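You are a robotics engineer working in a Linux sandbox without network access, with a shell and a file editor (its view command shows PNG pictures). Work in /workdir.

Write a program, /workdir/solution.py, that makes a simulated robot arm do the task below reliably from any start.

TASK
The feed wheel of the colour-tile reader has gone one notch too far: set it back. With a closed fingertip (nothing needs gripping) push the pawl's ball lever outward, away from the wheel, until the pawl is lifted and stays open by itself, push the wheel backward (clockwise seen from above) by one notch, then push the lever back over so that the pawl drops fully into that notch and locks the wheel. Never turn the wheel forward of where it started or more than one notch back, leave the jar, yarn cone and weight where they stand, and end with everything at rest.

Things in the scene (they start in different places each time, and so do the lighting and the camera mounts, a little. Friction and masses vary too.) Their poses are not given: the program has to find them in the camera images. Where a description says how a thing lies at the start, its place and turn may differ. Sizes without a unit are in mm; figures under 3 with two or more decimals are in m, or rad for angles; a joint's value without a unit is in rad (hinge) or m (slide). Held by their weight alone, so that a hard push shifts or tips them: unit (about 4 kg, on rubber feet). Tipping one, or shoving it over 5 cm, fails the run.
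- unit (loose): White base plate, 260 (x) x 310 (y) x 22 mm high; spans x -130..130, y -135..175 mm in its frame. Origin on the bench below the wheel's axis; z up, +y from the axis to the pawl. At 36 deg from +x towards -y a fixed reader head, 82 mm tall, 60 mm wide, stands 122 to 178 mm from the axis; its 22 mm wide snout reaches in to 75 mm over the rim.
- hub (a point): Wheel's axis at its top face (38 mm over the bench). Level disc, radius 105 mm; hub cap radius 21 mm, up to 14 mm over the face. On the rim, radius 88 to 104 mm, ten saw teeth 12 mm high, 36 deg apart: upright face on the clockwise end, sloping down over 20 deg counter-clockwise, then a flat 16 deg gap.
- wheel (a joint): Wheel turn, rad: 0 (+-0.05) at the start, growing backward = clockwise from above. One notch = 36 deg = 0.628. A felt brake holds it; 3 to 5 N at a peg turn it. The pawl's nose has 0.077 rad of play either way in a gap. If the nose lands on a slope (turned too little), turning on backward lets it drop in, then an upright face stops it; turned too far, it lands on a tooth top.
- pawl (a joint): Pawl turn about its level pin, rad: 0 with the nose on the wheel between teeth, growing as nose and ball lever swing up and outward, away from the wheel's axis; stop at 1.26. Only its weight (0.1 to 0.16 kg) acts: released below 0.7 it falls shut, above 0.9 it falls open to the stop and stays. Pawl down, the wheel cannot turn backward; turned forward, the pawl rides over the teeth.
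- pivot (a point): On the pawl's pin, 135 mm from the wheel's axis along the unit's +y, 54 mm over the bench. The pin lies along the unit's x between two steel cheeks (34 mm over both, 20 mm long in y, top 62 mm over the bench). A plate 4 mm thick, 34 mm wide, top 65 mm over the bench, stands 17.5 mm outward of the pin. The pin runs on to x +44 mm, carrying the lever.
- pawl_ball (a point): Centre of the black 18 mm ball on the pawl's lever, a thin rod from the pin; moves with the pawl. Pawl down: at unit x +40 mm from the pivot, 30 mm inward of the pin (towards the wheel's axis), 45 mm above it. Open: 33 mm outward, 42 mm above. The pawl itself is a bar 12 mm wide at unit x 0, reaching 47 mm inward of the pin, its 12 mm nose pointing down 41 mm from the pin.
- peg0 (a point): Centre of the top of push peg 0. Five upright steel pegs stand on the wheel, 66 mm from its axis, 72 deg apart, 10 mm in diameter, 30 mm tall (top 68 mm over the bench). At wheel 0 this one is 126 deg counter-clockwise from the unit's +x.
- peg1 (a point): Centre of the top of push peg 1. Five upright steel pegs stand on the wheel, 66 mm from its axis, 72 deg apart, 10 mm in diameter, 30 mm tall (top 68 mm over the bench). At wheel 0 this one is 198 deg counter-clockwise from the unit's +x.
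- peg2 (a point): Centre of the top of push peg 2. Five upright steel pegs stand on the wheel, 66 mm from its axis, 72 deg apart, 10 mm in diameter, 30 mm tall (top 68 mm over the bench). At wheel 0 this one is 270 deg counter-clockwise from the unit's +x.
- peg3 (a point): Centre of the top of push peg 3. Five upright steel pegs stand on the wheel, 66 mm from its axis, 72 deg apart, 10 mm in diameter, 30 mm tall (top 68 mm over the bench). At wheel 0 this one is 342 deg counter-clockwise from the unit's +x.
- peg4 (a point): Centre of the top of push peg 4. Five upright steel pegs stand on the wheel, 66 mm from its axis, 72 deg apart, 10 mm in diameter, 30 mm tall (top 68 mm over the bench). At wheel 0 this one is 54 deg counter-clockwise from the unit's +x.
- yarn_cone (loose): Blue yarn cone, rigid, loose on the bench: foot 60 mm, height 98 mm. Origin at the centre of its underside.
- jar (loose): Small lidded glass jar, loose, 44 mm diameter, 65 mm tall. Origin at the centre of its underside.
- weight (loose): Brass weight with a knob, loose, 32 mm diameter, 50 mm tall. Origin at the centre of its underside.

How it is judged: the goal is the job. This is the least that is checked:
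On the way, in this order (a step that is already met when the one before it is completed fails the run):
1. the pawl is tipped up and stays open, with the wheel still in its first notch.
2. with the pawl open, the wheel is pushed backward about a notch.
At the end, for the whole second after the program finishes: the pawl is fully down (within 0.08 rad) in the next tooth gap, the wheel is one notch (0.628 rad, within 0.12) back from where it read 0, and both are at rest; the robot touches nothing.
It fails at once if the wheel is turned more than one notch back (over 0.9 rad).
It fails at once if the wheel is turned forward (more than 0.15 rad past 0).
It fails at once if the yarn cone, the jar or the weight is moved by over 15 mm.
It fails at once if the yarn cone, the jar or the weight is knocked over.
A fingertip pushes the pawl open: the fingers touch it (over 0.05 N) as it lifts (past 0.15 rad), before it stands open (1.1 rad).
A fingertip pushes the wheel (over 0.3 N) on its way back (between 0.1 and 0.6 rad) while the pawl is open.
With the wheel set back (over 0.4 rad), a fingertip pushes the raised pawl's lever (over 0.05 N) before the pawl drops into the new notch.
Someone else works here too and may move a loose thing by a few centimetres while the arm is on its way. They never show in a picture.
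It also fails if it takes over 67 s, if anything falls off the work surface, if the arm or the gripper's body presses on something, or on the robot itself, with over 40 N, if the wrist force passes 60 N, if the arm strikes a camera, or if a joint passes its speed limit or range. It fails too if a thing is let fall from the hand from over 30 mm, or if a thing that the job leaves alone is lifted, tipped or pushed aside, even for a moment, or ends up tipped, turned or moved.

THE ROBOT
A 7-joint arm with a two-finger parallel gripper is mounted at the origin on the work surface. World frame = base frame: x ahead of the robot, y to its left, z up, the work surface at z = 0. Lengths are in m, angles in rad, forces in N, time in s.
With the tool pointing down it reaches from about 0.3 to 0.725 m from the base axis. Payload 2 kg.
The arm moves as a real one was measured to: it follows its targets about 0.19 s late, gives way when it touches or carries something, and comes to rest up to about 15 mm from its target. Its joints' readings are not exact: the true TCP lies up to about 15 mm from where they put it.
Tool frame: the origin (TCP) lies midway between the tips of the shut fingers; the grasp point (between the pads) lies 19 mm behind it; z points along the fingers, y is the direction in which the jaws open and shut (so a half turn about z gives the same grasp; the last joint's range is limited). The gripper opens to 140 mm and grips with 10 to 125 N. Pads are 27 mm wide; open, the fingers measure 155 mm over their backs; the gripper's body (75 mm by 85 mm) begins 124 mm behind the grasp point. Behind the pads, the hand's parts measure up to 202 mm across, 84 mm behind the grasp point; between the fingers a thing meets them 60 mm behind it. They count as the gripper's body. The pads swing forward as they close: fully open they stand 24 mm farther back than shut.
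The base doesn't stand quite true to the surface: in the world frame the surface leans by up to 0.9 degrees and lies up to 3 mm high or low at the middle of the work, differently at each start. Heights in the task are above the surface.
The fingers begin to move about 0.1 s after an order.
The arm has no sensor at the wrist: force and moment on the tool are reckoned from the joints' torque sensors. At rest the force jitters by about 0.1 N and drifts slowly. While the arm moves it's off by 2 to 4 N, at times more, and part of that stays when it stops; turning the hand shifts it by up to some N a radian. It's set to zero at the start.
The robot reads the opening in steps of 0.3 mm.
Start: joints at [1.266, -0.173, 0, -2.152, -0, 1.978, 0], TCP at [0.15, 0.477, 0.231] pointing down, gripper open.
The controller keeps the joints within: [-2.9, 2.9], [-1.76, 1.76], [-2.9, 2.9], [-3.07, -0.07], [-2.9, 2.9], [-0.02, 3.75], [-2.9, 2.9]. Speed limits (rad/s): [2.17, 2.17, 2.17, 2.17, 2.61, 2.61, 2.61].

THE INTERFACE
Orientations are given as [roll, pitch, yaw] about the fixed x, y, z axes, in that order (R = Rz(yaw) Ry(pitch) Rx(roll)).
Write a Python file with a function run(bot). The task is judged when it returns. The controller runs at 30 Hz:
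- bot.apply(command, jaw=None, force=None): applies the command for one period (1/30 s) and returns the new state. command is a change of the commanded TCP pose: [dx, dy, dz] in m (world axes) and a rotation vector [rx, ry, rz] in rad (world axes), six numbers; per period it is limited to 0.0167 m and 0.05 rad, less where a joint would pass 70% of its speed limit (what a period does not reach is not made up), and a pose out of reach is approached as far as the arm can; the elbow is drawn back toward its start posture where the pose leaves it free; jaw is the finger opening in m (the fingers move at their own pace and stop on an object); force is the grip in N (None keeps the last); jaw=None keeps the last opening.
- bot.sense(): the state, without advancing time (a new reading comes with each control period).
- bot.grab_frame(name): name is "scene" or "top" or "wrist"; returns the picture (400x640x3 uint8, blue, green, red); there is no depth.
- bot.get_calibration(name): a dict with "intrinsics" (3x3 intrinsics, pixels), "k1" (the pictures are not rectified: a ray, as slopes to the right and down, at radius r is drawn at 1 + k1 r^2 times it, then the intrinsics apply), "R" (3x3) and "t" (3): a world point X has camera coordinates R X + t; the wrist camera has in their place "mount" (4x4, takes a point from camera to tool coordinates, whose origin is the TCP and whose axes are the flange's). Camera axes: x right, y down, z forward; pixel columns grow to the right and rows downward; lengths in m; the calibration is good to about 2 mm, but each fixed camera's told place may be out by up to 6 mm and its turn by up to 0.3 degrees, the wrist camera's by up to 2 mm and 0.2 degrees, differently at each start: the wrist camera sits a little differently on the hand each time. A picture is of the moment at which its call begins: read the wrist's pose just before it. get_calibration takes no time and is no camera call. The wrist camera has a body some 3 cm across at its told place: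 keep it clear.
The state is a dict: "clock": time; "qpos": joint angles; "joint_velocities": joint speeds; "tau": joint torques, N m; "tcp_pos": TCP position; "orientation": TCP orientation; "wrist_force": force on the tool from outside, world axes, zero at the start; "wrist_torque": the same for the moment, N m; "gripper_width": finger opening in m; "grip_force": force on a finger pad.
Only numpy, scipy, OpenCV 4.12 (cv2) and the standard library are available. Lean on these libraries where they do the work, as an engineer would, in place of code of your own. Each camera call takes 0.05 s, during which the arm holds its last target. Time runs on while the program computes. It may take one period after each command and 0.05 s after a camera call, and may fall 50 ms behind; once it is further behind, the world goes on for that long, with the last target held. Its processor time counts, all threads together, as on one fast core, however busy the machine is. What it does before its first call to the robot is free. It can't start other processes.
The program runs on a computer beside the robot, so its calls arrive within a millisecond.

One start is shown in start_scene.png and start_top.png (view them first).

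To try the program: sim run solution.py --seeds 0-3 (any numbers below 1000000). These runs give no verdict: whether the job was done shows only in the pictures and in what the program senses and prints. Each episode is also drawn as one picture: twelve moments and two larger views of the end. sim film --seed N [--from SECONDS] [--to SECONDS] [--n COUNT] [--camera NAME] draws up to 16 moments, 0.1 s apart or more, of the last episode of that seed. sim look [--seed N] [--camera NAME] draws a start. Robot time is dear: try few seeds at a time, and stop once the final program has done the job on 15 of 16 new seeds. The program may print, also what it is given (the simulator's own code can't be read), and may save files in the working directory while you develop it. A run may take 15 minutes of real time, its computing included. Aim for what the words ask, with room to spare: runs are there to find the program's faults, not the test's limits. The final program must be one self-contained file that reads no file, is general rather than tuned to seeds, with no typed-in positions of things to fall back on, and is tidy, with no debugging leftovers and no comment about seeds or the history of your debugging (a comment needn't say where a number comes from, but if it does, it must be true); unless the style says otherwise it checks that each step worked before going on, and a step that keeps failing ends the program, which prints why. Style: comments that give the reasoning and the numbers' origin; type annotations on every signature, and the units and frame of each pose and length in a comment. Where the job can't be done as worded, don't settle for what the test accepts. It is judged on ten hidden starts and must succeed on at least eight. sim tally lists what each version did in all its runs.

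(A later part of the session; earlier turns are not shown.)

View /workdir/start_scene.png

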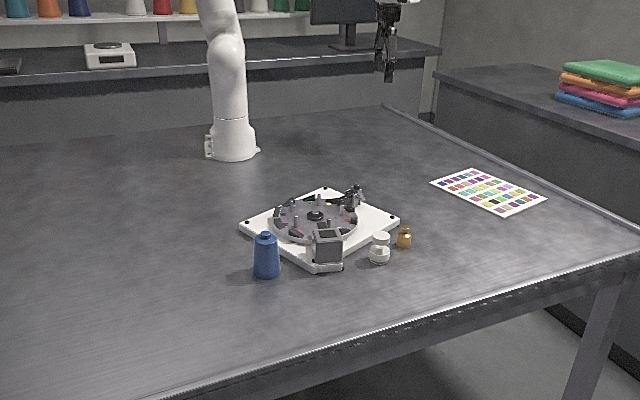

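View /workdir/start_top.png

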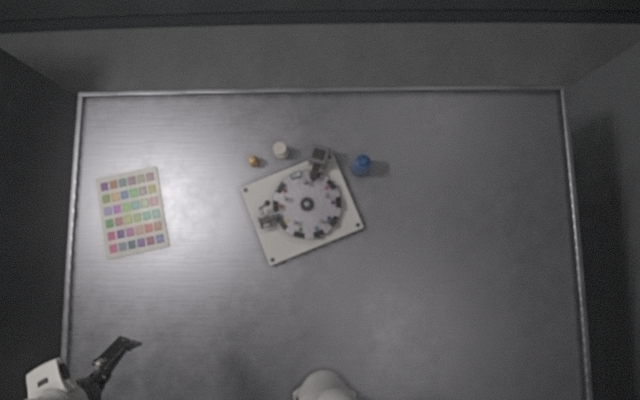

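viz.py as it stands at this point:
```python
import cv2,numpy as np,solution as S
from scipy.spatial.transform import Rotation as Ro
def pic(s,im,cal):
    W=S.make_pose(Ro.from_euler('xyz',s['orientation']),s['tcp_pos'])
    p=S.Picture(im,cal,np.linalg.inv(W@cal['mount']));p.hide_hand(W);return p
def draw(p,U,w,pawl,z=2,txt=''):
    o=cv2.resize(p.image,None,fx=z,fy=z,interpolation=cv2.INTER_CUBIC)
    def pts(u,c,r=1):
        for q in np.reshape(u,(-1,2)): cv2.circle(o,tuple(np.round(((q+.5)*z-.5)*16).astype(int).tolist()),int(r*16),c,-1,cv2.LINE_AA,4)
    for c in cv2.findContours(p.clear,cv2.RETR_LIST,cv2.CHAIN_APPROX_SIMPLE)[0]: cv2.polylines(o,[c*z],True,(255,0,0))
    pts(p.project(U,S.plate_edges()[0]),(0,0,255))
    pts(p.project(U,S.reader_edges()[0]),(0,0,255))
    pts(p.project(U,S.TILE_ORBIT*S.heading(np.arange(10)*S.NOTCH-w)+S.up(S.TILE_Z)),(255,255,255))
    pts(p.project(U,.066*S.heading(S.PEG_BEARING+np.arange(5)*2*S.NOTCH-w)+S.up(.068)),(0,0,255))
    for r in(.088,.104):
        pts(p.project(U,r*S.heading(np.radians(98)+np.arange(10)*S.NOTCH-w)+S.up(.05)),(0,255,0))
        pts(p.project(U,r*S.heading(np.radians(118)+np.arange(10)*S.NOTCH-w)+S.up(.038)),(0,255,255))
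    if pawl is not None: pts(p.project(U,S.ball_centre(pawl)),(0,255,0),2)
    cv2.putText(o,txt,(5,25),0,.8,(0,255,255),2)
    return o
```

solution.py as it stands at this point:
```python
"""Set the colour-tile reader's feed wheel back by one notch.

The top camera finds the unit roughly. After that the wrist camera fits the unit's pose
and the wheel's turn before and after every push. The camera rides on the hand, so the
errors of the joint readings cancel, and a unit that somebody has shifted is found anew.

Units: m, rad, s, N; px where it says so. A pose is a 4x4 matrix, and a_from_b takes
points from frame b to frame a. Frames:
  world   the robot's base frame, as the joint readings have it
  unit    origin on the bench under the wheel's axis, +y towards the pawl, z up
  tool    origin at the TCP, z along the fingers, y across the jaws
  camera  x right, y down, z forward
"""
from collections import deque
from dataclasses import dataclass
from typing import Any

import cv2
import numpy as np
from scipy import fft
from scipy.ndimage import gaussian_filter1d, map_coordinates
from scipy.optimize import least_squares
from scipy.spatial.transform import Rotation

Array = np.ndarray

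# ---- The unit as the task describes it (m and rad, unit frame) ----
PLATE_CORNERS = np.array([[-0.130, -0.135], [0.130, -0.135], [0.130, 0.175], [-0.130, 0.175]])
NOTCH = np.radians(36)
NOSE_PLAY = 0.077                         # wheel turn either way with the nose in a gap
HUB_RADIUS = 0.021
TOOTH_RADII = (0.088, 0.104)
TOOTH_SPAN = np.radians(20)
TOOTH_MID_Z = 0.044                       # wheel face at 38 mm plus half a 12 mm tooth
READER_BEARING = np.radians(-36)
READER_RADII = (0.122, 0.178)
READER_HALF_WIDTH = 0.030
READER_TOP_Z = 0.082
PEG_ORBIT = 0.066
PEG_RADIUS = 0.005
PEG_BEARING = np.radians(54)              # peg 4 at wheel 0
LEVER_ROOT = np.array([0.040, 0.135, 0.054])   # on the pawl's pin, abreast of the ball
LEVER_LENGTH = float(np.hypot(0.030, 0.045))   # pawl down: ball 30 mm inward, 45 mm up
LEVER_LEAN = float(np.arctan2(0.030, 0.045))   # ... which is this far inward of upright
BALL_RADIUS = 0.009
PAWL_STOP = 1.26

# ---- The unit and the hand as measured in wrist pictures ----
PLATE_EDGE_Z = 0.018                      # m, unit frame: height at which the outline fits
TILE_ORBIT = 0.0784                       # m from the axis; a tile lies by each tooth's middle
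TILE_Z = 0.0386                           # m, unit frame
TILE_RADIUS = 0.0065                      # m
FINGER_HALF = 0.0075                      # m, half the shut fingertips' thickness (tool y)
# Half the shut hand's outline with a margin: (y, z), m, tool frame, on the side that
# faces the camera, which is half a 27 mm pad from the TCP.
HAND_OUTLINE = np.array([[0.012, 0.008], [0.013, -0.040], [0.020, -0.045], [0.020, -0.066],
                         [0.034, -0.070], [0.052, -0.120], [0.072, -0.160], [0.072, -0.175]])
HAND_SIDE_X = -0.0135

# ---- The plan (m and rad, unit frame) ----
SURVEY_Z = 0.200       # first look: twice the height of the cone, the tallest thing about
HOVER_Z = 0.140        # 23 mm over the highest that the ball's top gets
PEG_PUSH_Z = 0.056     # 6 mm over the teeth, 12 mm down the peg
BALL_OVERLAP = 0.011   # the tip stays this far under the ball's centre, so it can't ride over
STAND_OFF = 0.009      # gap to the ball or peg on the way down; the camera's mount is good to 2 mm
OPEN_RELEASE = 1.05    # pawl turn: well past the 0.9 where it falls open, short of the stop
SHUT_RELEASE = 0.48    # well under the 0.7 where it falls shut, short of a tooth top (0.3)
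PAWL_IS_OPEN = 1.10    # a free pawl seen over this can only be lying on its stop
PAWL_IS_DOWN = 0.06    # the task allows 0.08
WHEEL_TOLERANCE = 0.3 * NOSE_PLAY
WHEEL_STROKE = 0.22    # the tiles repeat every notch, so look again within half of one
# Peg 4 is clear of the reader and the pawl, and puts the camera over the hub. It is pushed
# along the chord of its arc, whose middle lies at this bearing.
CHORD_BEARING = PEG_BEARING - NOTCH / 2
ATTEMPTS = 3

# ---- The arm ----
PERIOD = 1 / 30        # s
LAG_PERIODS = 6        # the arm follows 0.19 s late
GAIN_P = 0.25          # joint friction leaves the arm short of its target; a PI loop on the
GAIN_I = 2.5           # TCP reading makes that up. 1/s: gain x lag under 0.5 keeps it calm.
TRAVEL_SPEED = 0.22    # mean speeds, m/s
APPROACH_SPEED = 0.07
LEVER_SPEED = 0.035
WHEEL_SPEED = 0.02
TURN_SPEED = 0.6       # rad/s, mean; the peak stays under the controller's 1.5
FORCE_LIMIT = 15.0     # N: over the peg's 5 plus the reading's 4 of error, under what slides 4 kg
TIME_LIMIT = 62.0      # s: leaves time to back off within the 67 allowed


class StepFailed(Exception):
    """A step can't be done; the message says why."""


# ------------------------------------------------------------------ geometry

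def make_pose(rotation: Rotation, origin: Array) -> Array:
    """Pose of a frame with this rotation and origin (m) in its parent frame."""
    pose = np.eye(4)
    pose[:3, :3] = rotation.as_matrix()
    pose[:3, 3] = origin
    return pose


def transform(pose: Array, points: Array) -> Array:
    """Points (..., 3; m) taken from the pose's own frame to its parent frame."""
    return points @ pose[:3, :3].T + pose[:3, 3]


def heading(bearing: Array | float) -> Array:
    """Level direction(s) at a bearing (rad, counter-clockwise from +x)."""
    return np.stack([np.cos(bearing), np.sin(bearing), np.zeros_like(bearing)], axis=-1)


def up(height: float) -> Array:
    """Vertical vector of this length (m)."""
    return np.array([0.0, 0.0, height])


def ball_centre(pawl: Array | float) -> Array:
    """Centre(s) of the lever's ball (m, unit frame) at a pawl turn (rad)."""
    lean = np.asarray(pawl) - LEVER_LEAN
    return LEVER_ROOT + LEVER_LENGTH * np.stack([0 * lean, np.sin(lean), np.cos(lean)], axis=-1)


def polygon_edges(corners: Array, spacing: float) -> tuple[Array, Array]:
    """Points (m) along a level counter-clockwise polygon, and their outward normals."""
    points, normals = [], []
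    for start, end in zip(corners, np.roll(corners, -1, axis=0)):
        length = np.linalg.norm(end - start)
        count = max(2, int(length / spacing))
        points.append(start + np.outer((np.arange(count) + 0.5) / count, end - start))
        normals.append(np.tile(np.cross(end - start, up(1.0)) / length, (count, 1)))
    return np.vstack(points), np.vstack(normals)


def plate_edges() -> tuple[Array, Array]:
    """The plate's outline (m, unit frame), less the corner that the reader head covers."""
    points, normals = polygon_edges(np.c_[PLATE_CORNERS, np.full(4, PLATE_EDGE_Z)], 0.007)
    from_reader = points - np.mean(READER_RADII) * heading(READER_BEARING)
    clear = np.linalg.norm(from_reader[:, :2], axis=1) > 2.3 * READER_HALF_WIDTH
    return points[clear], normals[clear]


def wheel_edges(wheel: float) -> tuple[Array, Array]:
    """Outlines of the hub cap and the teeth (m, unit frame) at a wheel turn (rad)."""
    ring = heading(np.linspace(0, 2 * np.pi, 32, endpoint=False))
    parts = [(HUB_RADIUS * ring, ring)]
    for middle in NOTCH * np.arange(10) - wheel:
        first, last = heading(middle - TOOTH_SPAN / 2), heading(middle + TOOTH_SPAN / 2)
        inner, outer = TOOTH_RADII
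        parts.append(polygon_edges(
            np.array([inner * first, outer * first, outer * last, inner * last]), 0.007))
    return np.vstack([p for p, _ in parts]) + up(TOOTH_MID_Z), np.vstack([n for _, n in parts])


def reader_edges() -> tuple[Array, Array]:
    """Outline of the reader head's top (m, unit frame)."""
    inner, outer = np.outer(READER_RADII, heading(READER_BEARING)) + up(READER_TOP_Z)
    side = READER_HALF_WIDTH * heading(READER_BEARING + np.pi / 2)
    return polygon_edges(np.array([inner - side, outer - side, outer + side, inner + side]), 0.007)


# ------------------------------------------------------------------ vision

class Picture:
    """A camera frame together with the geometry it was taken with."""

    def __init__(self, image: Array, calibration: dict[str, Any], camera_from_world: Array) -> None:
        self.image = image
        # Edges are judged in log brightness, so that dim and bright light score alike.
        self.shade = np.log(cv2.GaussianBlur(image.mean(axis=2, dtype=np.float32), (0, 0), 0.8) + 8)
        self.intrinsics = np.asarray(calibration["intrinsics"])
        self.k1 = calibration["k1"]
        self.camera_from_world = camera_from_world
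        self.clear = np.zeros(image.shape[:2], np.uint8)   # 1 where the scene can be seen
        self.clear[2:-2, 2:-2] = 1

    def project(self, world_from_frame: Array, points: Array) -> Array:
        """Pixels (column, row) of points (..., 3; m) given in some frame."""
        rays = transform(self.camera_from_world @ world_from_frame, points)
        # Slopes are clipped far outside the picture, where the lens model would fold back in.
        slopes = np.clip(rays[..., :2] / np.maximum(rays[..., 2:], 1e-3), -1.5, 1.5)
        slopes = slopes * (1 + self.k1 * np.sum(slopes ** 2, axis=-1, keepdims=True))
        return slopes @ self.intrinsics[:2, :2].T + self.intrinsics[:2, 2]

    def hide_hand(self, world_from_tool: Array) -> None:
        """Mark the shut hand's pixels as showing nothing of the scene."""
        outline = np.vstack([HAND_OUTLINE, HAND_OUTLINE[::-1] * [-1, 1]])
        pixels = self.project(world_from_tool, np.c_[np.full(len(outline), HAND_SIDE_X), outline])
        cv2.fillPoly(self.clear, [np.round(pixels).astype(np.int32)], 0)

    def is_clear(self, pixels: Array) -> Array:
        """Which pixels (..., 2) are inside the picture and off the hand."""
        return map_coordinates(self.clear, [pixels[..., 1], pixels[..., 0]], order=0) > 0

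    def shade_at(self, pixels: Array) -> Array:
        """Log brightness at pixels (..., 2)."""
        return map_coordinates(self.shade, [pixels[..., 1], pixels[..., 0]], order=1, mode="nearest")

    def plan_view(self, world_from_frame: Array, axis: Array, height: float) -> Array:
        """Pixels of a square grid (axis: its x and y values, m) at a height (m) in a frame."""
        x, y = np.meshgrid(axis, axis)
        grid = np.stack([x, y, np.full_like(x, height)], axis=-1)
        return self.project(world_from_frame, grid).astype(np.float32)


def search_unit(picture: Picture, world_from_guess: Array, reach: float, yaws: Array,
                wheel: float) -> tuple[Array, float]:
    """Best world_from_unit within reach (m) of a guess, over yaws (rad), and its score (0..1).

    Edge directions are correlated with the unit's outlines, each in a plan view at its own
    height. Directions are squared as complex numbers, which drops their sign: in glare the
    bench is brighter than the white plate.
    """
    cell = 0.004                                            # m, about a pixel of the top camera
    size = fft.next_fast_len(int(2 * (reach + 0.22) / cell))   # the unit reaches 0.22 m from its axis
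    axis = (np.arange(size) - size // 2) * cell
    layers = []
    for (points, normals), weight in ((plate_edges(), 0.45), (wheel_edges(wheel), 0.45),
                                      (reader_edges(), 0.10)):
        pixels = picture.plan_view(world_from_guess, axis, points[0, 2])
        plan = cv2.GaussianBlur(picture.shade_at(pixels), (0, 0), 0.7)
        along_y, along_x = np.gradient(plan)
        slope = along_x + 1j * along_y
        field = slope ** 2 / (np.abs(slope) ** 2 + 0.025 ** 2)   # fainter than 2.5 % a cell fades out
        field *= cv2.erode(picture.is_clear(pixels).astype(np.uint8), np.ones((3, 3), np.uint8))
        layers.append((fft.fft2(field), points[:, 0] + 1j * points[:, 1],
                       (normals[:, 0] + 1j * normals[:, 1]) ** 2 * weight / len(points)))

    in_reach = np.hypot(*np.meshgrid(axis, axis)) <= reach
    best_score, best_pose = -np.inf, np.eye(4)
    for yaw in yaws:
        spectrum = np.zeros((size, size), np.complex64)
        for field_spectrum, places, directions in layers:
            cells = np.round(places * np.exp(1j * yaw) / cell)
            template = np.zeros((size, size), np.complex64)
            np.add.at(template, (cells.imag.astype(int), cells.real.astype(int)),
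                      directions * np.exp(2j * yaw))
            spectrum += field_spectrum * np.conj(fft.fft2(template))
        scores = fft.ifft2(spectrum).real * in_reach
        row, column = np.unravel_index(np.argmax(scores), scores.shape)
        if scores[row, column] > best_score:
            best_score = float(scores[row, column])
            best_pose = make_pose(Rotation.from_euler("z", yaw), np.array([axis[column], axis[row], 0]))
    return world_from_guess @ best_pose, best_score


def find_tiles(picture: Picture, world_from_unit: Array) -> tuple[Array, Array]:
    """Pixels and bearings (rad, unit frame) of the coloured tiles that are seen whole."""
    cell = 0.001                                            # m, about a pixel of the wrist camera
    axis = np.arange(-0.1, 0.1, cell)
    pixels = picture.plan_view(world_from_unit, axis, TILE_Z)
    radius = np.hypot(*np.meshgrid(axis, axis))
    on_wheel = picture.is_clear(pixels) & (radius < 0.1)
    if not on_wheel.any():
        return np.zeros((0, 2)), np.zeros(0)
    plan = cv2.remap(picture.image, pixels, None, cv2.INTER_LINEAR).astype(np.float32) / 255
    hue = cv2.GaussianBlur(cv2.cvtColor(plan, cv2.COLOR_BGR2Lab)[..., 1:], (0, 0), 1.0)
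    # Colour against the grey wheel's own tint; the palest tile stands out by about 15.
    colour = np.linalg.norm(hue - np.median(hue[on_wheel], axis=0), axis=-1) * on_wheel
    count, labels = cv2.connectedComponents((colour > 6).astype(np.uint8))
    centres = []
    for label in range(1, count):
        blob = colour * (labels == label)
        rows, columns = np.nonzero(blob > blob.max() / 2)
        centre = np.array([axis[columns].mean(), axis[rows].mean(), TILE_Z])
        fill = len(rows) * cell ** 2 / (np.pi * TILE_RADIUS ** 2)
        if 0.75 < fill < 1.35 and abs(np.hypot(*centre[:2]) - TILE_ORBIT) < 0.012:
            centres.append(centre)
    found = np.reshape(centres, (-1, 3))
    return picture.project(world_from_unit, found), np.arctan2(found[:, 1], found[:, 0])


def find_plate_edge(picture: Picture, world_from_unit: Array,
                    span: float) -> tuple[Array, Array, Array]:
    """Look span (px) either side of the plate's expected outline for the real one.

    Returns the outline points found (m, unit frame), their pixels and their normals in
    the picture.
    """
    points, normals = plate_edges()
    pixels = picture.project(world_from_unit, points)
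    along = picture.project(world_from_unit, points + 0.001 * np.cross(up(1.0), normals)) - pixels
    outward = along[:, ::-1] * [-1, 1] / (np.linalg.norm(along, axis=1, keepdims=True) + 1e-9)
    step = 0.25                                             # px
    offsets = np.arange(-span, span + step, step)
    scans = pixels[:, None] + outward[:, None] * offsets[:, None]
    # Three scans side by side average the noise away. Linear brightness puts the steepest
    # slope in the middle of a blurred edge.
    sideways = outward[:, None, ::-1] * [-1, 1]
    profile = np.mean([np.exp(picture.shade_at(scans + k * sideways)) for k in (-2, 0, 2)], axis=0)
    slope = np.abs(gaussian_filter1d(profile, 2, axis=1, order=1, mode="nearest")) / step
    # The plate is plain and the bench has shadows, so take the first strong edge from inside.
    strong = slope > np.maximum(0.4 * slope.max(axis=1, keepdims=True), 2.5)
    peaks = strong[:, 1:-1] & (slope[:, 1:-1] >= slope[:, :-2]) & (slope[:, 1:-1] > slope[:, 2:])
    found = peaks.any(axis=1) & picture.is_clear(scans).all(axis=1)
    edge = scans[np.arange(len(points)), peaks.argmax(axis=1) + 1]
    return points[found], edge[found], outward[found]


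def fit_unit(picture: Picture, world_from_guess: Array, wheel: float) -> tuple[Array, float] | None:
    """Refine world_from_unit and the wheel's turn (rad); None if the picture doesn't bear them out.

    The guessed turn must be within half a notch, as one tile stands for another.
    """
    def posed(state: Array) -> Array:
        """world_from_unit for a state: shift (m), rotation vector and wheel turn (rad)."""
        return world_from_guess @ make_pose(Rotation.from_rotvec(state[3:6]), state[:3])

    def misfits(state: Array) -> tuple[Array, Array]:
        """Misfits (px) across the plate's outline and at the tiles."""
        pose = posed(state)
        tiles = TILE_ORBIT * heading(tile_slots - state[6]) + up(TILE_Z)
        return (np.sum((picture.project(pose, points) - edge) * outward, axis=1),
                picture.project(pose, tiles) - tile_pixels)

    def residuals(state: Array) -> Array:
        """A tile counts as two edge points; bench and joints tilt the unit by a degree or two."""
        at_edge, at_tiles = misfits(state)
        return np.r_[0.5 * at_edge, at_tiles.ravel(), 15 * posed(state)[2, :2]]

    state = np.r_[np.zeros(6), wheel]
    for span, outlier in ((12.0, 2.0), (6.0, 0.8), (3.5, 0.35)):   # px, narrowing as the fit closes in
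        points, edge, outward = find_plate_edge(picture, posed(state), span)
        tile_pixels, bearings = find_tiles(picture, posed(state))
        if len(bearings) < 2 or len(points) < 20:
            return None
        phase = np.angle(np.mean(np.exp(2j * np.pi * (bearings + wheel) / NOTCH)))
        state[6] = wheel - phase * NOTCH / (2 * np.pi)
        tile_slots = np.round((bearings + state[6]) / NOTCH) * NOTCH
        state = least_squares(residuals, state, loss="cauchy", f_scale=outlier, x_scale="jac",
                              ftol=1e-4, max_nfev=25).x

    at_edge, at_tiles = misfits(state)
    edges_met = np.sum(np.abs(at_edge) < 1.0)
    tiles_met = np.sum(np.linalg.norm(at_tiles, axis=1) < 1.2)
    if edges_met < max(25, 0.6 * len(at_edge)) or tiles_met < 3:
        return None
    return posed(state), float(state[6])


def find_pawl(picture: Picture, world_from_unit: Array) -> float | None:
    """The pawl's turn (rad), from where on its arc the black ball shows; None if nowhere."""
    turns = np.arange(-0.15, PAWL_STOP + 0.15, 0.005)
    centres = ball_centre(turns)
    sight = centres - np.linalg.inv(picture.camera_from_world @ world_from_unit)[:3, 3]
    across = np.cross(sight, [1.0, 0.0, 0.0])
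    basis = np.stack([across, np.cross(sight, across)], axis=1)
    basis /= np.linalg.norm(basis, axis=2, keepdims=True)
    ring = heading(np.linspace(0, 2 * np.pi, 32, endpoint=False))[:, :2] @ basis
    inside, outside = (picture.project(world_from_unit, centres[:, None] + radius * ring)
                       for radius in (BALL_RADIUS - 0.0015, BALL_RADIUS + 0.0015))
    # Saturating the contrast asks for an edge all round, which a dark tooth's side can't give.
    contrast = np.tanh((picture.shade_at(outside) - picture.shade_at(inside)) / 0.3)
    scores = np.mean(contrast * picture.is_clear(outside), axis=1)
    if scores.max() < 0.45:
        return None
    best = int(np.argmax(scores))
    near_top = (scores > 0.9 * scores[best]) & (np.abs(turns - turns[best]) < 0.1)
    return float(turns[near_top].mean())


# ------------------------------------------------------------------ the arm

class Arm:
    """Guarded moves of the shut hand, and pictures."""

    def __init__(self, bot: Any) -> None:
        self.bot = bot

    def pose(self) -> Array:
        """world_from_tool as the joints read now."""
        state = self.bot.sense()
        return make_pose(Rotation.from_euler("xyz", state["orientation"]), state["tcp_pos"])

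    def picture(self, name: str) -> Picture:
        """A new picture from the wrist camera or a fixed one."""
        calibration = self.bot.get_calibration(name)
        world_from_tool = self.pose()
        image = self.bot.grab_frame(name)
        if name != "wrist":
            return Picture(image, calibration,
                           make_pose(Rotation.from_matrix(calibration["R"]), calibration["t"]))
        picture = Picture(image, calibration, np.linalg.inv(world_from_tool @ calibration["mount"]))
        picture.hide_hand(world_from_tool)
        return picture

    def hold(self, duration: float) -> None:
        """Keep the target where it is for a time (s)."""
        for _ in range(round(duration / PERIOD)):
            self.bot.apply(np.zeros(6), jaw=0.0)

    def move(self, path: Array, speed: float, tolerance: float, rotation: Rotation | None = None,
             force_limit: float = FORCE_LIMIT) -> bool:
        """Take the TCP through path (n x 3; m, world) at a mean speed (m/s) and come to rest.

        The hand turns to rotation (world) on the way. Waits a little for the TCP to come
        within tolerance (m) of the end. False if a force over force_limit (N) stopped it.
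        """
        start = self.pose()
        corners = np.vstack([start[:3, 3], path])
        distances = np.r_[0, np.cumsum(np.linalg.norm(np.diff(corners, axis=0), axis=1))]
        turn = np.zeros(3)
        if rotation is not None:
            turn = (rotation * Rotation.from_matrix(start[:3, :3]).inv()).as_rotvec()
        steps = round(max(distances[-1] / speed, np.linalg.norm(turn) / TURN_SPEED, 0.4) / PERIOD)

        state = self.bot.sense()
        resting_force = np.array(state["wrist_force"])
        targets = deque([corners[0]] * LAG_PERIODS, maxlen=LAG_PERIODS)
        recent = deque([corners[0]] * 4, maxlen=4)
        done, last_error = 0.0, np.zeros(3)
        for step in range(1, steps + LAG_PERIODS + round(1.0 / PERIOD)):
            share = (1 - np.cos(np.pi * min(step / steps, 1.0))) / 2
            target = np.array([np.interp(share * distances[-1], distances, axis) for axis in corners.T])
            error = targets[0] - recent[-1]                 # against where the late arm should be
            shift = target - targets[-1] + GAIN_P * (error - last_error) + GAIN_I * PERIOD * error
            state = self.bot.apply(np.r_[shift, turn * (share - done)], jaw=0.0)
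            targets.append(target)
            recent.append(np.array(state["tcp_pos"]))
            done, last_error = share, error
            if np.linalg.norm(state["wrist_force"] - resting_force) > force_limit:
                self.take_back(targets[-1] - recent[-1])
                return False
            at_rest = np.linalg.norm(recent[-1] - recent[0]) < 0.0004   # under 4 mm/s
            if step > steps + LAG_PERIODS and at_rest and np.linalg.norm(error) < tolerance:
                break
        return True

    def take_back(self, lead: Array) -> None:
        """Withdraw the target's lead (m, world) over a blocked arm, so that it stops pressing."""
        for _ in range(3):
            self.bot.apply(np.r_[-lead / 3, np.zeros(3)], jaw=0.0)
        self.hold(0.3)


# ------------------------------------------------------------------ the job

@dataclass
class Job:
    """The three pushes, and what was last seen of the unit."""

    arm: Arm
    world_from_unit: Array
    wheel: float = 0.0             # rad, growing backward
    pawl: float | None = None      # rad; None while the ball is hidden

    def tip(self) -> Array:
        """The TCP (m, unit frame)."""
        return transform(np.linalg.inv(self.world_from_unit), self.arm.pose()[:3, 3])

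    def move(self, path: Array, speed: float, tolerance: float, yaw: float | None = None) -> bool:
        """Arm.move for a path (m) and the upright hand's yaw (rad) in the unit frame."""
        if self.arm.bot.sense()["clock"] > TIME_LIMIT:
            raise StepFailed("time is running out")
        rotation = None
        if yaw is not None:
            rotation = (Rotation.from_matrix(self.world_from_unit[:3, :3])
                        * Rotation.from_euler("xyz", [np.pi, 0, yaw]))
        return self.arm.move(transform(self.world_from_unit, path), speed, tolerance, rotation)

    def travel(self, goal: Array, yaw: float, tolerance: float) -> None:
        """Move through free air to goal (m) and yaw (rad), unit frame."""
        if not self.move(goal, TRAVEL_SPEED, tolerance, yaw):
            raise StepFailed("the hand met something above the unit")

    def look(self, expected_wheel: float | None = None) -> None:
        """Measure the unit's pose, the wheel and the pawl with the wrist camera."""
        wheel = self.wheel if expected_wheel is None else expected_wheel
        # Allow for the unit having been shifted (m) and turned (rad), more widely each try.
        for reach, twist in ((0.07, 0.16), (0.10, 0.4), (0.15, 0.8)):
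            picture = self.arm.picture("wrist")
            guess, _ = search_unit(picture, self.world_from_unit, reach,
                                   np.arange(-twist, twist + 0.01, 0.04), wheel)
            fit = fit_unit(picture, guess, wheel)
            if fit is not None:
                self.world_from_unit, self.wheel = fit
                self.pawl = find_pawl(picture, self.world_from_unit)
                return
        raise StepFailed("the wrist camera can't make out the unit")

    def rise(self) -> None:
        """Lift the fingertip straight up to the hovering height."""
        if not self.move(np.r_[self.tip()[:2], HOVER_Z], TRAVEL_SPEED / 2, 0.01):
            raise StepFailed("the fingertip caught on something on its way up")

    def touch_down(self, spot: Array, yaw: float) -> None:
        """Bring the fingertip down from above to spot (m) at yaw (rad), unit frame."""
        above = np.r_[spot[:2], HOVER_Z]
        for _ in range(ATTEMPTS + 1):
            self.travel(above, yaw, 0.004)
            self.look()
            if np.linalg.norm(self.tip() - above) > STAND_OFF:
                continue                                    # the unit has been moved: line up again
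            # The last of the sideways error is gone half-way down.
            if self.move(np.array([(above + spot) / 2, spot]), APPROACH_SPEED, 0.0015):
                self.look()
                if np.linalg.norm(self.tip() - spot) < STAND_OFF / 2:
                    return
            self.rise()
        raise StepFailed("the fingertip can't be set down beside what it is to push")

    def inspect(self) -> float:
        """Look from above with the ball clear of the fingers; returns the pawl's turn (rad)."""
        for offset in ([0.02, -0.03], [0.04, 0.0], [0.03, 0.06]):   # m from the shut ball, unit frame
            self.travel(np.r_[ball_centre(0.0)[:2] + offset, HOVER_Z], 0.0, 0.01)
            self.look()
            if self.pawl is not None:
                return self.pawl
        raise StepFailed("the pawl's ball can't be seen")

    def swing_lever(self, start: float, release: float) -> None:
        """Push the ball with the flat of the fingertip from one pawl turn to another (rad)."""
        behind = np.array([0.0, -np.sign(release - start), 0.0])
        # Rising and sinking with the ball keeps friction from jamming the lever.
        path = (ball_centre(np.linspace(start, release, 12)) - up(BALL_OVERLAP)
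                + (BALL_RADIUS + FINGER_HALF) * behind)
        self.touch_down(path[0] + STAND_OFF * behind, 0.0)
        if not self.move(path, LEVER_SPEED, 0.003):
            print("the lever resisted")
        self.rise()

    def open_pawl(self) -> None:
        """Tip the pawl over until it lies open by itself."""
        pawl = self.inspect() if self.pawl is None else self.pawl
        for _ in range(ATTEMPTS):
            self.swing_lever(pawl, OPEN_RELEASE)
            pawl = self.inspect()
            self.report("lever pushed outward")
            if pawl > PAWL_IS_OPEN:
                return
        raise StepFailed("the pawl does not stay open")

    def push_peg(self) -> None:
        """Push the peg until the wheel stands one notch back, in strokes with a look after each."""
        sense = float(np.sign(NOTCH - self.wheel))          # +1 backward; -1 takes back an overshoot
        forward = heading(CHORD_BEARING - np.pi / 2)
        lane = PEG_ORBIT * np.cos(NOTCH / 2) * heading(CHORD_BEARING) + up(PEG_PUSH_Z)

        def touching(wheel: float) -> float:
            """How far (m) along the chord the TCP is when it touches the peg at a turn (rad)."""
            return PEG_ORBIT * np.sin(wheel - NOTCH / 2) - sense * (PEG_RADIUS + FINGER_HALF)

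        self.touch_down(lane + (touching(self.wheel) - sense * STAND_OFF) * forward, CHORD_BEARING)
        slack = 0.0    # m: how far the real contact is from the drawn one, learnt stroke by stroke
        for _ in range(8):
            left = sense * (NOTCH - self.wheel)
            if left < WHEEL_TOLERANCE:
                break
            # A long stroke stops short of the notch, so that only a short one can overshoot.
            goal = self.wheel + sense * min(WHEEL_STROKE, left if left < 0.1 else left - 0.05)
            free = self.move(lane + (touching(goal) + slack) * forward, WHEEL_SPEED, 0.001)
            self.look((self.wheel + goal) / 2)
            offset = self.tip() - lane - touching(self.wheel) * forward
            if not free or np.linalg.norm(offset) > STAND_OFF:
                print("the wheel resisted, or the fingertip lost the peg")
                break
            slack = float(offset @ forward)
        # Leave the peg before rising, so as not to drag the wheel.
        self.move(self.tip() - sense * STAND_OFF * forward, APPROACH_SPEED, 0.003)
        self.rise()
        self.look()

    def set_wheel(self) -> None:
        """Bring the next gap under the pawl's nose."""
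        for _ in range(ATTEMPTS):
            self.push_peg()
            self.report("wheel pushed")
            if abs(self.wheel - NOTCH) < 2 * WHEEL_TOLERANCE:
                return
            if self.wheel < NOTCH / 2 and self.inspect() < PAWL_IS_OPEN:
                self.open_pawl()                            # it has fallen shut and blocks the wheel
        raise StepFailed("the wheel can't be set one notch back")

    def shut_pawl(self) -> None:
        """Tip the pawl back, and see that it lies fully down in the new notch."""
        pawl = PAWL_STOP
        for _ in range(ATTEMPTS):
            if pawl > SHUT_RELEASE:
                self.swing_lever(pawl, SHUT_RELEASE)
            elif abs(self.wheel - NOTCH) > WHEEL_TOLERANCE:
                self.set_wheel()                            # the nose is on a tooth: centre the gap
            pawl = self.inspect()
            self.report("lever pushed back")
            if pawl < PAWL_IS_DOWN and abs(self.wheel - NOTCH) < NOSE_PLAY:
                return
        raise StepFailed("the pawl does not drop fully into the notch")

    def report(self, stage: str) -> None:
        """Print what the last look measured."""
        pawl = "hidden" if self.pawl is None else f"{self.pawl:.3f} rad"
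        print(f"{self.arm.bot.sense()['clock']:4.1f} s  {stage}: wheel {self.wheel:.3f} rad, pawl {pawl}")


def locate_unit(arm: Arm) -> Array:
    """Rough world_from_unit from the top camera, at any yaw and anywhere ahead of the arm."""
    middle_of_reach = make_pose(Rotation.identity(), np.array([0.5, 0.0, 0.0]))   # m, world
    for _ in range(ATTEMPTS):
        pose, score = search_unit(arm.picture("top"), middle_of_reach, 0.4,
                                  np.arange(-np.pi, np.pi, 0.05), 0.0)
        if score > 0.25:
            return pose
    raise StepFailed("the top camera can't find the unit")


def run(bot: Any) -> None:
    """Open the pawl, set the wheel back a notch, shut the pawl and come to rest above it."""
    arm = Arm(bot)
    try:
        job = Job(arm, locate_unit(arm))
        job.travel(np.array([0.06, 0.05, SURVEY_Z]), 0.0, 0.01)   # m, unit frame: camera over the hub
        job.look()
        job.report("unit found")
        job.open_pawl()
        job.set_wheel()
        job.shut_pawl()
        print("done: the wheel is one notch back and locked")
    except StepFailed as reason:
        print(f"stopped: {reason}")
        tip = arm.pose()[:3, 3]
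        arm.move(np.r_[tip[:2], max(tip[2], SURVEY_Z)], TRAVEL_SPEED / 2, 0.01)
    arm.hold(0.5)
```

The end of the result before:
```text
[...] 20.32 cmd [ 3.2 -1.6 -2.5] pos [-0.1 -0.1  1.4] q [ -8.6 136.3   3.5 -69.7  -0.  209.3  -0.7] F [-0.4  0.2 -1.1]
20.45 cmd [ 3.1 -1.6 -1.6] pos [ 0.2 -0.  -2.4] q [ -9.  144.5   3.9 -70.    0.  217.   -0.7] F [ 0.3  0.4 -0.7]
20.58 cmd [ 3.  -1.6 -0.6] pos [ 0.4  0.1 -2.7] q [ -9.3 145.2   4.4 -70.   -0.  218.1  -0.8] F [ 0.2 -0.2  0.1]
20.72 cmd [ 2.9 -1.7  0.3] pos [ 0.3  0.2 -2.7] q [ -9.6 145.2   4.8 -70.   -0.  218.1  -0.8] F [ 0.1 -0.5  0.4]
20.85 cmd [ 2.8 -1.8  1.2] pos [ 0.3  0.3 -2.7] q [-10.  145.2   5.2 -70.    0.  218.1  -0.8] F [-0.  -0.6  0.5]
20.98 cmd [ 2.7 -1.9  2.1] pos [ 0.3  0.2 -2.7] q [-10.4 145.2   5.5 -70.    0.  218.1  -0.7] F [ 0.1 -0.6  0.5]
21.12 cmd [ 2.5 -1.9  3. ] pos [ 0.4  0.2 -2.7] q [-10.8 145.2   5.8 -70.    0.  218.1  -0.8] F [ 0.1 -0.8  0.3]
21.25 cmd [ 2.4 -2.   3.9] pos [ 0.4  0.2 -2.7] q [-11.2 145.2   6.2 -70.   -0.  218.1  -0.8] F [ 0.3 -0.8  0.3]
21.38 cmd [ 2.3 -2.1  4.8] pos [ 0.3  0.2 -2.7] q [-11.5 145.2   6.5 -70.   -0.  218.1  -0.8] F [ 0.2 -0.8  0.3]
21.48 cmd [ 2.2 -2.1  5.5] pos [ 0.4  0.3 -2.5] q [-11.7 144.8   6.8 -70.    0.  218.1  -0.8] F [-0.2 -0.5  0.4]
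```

```bash
cd /workdir; cat > ed.py <<'E'
from viz import *
import pickle,sys
np.set_printoptions(precision=2,suppress=True,linewidth=200)
L=pickle.load(open(sys.argv[1],'rb'))
for n in map(int,sys.argv[2:]):
    k,U,w,pw,_=L['looks'][n];_,s,im,c=L['shots'][k];p=pic(s,im,c)
    P,e,o=S.find_plate_edge(p,U,3.5);r=((e-p.project(U,P))*o).sum(1);print('look',n,w)
    for nm,m in(('-x',P[:,0]<-.1299),('+x',P[:,0]>.1299),('-y',P[:,1]<-.1349),('+y',P[:,1]>.1749)): print(nm,r[m][::2])
    u,b=S.find_tiles(p,U);sl=np.round((b+w)/S.NOTCH)*S.NOTCH
    print(np.degrees(b),(b+w-sl)*1000,np.linalg.norm(p.project(U,S.TILE_ORBIT*S.heading(sl-w)+S.up(S.TILE_Z))-u,axis=1))
E
python3 ed.py data/run_10583.pkl 2 5 6 7
```

```text
look 2 -0.03631744109409045
-x [-2.75 -2.25 -2.   -1.5  -0.5   0.    0.    0.    0.    0.    0.    0.    0.    0.25  0.    0.25  0.    0.    0.25  0.25  0.25  0.25]
+x []
-y [0.   0.25 0.   0.   0.   0.   0.   0.   0.   0.   0.   0.   0.   0.   0.  ]
+y [ 0.    0.    0.25  0.25  0.25  0.25  0.25  0.25  0.    0.    0.   -0.25 -0.5  -1.   -1.5  -1.5   0.5 ]
[-105.99  -70.06 -142.03 -177.97  146.21  109.97   74.08] [-1.18 -2.42 -1.97 -0.92  2.19 -1.89 -0.  ] [0.1  0.21 0.31 0.25 0.43 0.18 0.07]
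look 5 -0.03589579830901181
-x [ 1.25  1.75 -1.25 -0.75 -0.25 -0.25  0.    0.    0.25  0.    0.25  0.    0.    0.    0.25  0.    0.25  0.    0.25  0.25  0.25  0.25]
+x [ 0.   -0.25]
-y [ 0.    0.   -0.25  0.    0.    0.   -0.25  0.    0.    0.    0.    0.    0.    0.    0.  ]
+y [ 0.    0.25  0.    0.25  0.5  -0.5   0.25  0.25  0.25  0.    0.    0.25 -0.25 -0.5  -0.5  -0.75 -0.75  1.5   1.  ]
[-105.9   -69.79 -141.96 -177.91   37.93  109.93   74.03] [ 0.84  2.6  -0.28  0.5  -2.24 -2.24 -0.52] [0.11 0.26 0.2  0.04 0.24 0.18 0.1 ]
look 6 -0.045311066403146694
-x [ 2.   -0.5  -0.5  -0.75 -0.25 -0.25  0.25  0.25  0.5   0.25  0.25  0.25  0.25  0.    0.   -0.25 -0.25]
+x [0.25 0.   0.25 0.  ]
-y [ 0.25  0.25  0.25  0.    0.   -0.25 -0.25 -0.25 -0.5  -0.25 -0.5 ]
+y [ 1.   -2.75 -2.75 -2.75  0.25  0.   -0.25 -0.25 -1.    2.25  1.    0.  ]
[-105.43  -69.45 -141.42 -177.43   38.55  110.55   74.65] [-0.43 -0.74 -0.35 -0.46 -0.82 -0.74  0.87] [0.22 0.2  0.21 0.26 0.34 0.2  0.09]
look 7 -0.04880888727951886
-x [-0.25  0.   -0.5  -0.5  -0.75 -0.75  0.    0.5   1.    0.75  0.5   0.25  0.25]
+x [0.25 0.25 0.25]
-y [ 0.5   0.25  0.   -0.25 -0.25 -0.5  -0.5  -0.75]
+y [ 3.    3.    3.    0.25 -0.25 -0.75 -1.25  0.25 -2.75 -0.75]
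[-105.16  -69.24 -141.17 -177.32  146.88  110.64] [ 0.68 -0.61  0.51 -2.1   1.53 -2.68] [0.09 0.25 0.4  0.29 0.19 0.3 ]
```

```bash
cd /workdir; cat > ed2.py <<'E'
from viz import *
import pickle,sys
L=pickle.load(open(sys.argv[1],'rb'));rows=[]
for n in map(int,sys.argv[2:]):
    k,U,w,pw,_=L['looks'][n];_,s,im,c=L['shots'][k];p=pic(s,im,c);row=[]
    for i in (3,0,2):
        a,b=S.PLATE_CORNERS[i],S.PLATE_CORNERS[(i+1)%4];e=(b-a)/np.linalg.norm(b-a);nn=np.array([e[1],-e[0]])
        g=a+np.linspace(0,1,560)[None,:,None]*(b-a)+np.linspace(-.012,.012,240)[:,None,None]*nn
        u=p.project(U,np.dstack([g,np.full(g.shape[:2],.018)])).astype('f4');o=cv2.remap(im,u,None,cv2.INTER_CUBIC);o=cv2.convertScaleAbs(np.clip((o.astype('f4')-70)*1.7,0,255));o[120,::10]=(0,0,255);o[-3:]=0;o[:,-3:]=0;row.append(o)
    rows.append(np.hstack(row))
cv2.imwrite('m.png',np.vstack(rows))
E
python3 ed2.py data/run_10583.pkl 2 5 6 7
```

View /workdir/m.png

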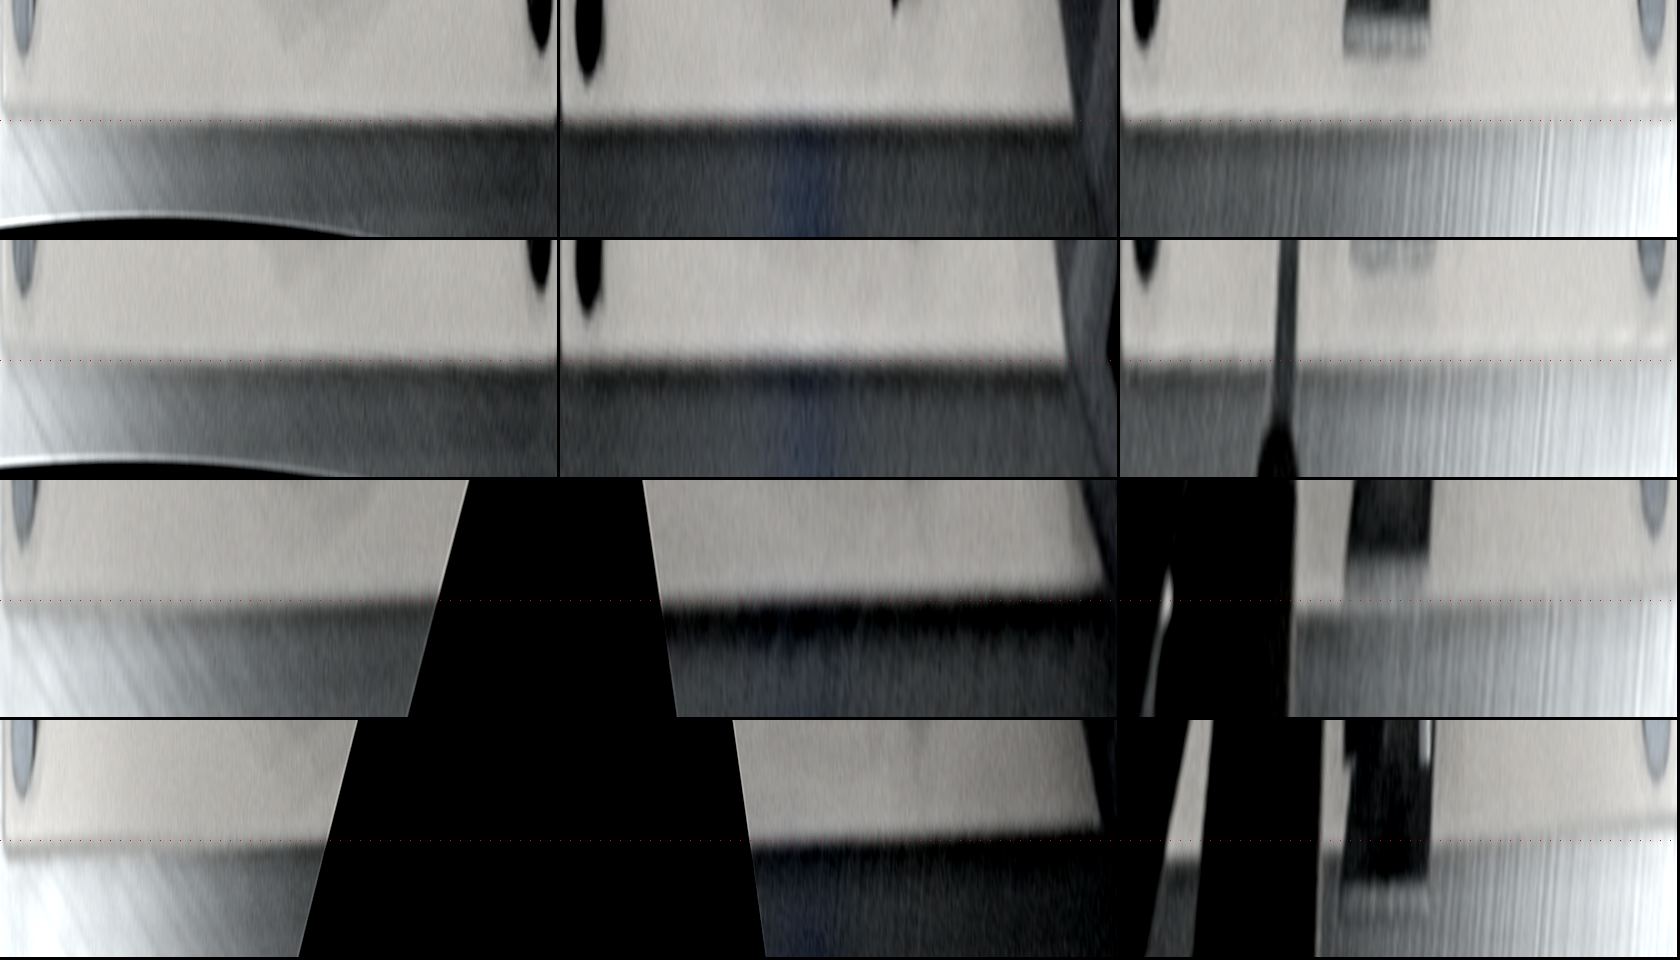

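```bash
cd /workdir; python3 - <<'E'
s=open('solution.py').read()
def rep(a,b):
    global s
    assert s.count(a)==1,a
    s=s.replace(a,b)
rep('''                    span: float) -> tuple[Array, Array, Array]:''','''                    span: float) -> tuple[Array, Array, Array, Array]:''')
rep('''    Returns the outline points found (m, unit frame), their pixels and their normals in
    the picture.
''','''    Returns the outline points found (m, unit frame), their pixels, their normals in the
    picture, and how far each can be trusted (0..1).
''')
rep('''    found = peaks.any(axis=1) & picture.is_clear(scans).all(axis=1)
    edge = scans[np.arange(len(points)), peaks.argmax(axis=1) + 1]
    return points[found], edge[found], outward[found]
''','''    edge = scans[np.arange(len(points)), peaks.argmax(axis=1) + 1]
    # Where glare makes the bench as bright as the plate, only the plate's shaded rim shows,
    # a pixel or two off the outline. Such points count for little.
    drop = picture.shade_at(edge - 3 * outward) - picture.shade_at(edge + 3 * outward)
    trust = np.clip(drop / 0.35, 0.15, 1.0)
    found = peaks.any(axis=1) & picture.is_clear(scans).all(axis=1) & (np.abs(drop) > 0.1)
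    return points[found], edge[found], outward[found], trust[found]
''')
rep('''        return np.r_[0.5 * at_edge,''','''        return np.r_[0.5 * trust * at_edge,''')
rep('''        points, edge, outward = find_plate_edge''','''        points, edge, outward, trust = find_plate_edge''')
rep('''((12.0, 2.0), (6.0, 0.8), (3.5, 0.35))''','''((12.0, 2.0), (6.0, 0.8), (4.0, 0.35))''')
rep('''    edges_met = np.sum(np.abs(at_edge) < 1.0)
''','''    edges_met = np.sum(trust[np.abs(at_edge) < 1.0])
''')
rep('''edges_met < max(25, 0.6 * len(at_edge))''','''edges_met < max(12, 0.6 * trust.sum())''')
rep('''len(points) < 20''','''len(points) < 12''')
rep('''                self.world_from_unit, self.wheel = fit
                self.pawl = find_pawl(picture, self.world_from_unit)
                return
''','''                pose, self.wheel = fit
                self.pawl = find_pawl(picture, pose)
                self.world_from_unit = levelled(pose, self.arm.pose()[:3, 3])
                return
''')
rep('''def ball_centre(''','''def levelled(world_from_unit: Array, anchor: Array) -> Array:
    """world_from_unit with its tilt taken out by turning it about anchor (m, world).

    Part of a fitted tilt is the hand's own misread angle, which would send moves askew.
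    With the TCP as anchor, its place in the unit frame stays as the camera measured it.
    """
    rotation = Rotation.from_euler("z", np.arctan2(world_from_unit[1, 0], world_from_unit[0, 0]))
    return make_pose(rotation, anchor - rotation.apply(transform(np.linalg.inv(world_from_unit), anchor)))


def ball_centre(''')
rep('''        done, last_error = 0.0, np.zeros(3)
        for step in range(1, steps + LAG_PERIODS + round(1.0 / PERIOD)):''','''        course = (corners[-1] - corners[0]) / (np.linalg.norm(corners[-1] - corners[0]) + 1e-9)
        arrival = steps + LAG_PERIODS + 2
        done, last_error = 0.0, np.zeros(3)
        for step in range(1, arrival + round(SETTLE_TIME / PERIOD)):''')
rep('''            shift = target - targets[-1]''','''            if step < arrival:
                # Lateness along the course is left alone: making it up would overshoot the end.
                error = error - (error @ course) * course
            shift = target - targets[-1]''')
rep("if step > steps + LAG_PERIODS and at_rest","if step >= arrival and at_rest")
rep('''GAIN_P = 0.25          # joint friction leaves the arm short of its target; a PI loop on the
GAIN_I = 2.5           # TCP reading makes that up. 1/s: gain x lag under 0.5 keeps it calm.
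''','''GAIN_P = 0.25          # joint friction leaves the arm short of its target; a PI loop on the
GAIN_I = 2.2           # TCP reading makes that up. 1/s: gain x lag under 0.5 keeps it calm.
SETTLE_TIME = 1.2      # s: the longest that a move waits for the loop to close in
''')
rep("STAND_OFF = 0.009      # gap to the ball or peg on the way down; the camera's mount is good to 2 mm",
    "STAND_OFF = 0.012      # gap to the ball or peg on the way down: the aim's error plus the camera's\nAIM_TOLERANCE = 0.007  # how far off the fingertip may be set down; the 27 mm pad forgives more")
rep("APPROACH_SPEED, 0.0015):","APPROACH_SPEED, 0.003):")
rep("np.linalg.norm(self.tip() - spot) < STAND_OFF / 2","np.linalg.norm(self.tip() - spot) < AIM_TOLERANCE")
rep("np.linalg.norm(self.tip() - above) > STAND_OFF:","np.linalg.norm(self.tip() - above) > AIM_TOLERANCE:")
rep("np.linalg.norm(offset) > STAND_OFF:","np.linalg.norm(offset) > AIM_TOLERANCE:")
rep("np.arange(-np.pi, np.pi, 0.05)","np.arange(-np.pi, np.pi, 0.06)")
open('solution.py','w').write(s)
E
cat > replay.py <<'E'
from viz import *
import pickle,sys
np.set_printoptions(precision=3,suppress=True,linewidth=200)
for f in sys.argv[1:]:
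  L=pickle.load(open(f,'rb'));print(f)
  for k,U,w,pw,(G,w0) in L['looks']:
    _,s,im,c=L['shots'][k];p=pic(s,im,c);g,sc=S.search_unit(p,G,.07,np.arange(-.16,.17,.04),w0);r=S.fit_unit(p,g,w0)
    if r is None: print('FAIL',k);continue
    V,w2=r;P,e,o,t=S.find_plate_edge(p,V,4);rr=abs(((e-p.project(V,P))*o).sum(1))
    print(f"{s['clock']:.1f} sc {sc:.2f}",V[:3,3]*1e3,Ro.from_matrix(V[:3,:3]).as_euler('xyz'),f'{w:.3f}->{w2:.3f}',S.find_pawl(p,V),'edges',t[rr<1].sum().round(),t.sum().round(),'tiles',len(S.find_tiles(p,V)[0]))
E
python3 replay.py data/run_10583.pkl
```

```text
data/run_10583.pkl
4.0 sc 0.62 [507.557 101.104   7.287] [-0.023 -0.004  0.351] -0.035->-0.036 -0.0024999999999998634 edges 91.0 92.0 tiles 6
5.5 sc 0.54 [506.692 103.702   7.877] [-0.022 -0.007  0.354] -0.038->-0.038 -0.0024999999999998634 edges 80.0 81.0 tiles 8
7.5 sc 0.50 [505.724 105.644   7.688] [-0.022 -0.007  0.359] -0.036->-0.035 -0.007499999999999868 edges 80.0 80.0 tiles 7
9.8 sc 0.54 [506.989 103.754   8.073] [-0.023 -0.007  0.355] -0.037->-0.037 -0.007499999999999868 edges 80.0 81.0 tiles 8
11.8 sc 0.50 [505.82  105.784   7.726] [-0.023 -0.008  0.359] -0.037->-0.036 -0.007499999999999868 edges 79.0 79.0 tiles 6
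17.4 sc 0.55 [507.029 103.585   7.773] [-0.024 -0.007  0.355] -0.036->-0.036 1.250000000000001 edges 80.0 80.0 tiles 7
19.0 sc 0.49 [506.812 104.538   7.461] [-0.021 -0.005  0.353] -0.045->-0.040 None edges 51.0 52.0 tiles 7
21.5 sc 0.38 [504.8   108.146   7.464] [-0.016 -0.007  0.357] -0.049->-0.041 None edges 31.0 31.0 tiles 6
24.2 sc 0.50 [506.775 104.728   7.602] [-0.02  -0.005  0.353] -0.045->-0.039 None edges 48.0 49.0 tiles 8
26.6 sc 0.38 [504.881 107.994   7.419] [-0.016 -0.008  0.358] -0.049->-0.040 None edges 31.0 31.0 tiles 6
29.4 sc 0.49 [506.829 104.615   7.546] [-0.02  -0.006  0.353] -0.046->-0.039 None edges 48.0 49.0 tiles 8
31.8 sc 0.38 [504.841 108.006   7.381] [-0.017 -0.008  0.358] -0.049->-0.040 None edges 31.0 31.0 tiles 6
34.7 sc 0.50 [506.829 104.638   7.539] [-0.02  -0.005  0.353] -0.046->-0.040 None edges 48.0 49.0 tiles 8
37.1 sc 0.39 [504.863 107.998   7.422] [-0.017 -0.007  0.358] -0.048->-0.041 None edges 30.0 31.0 tiles 6
```

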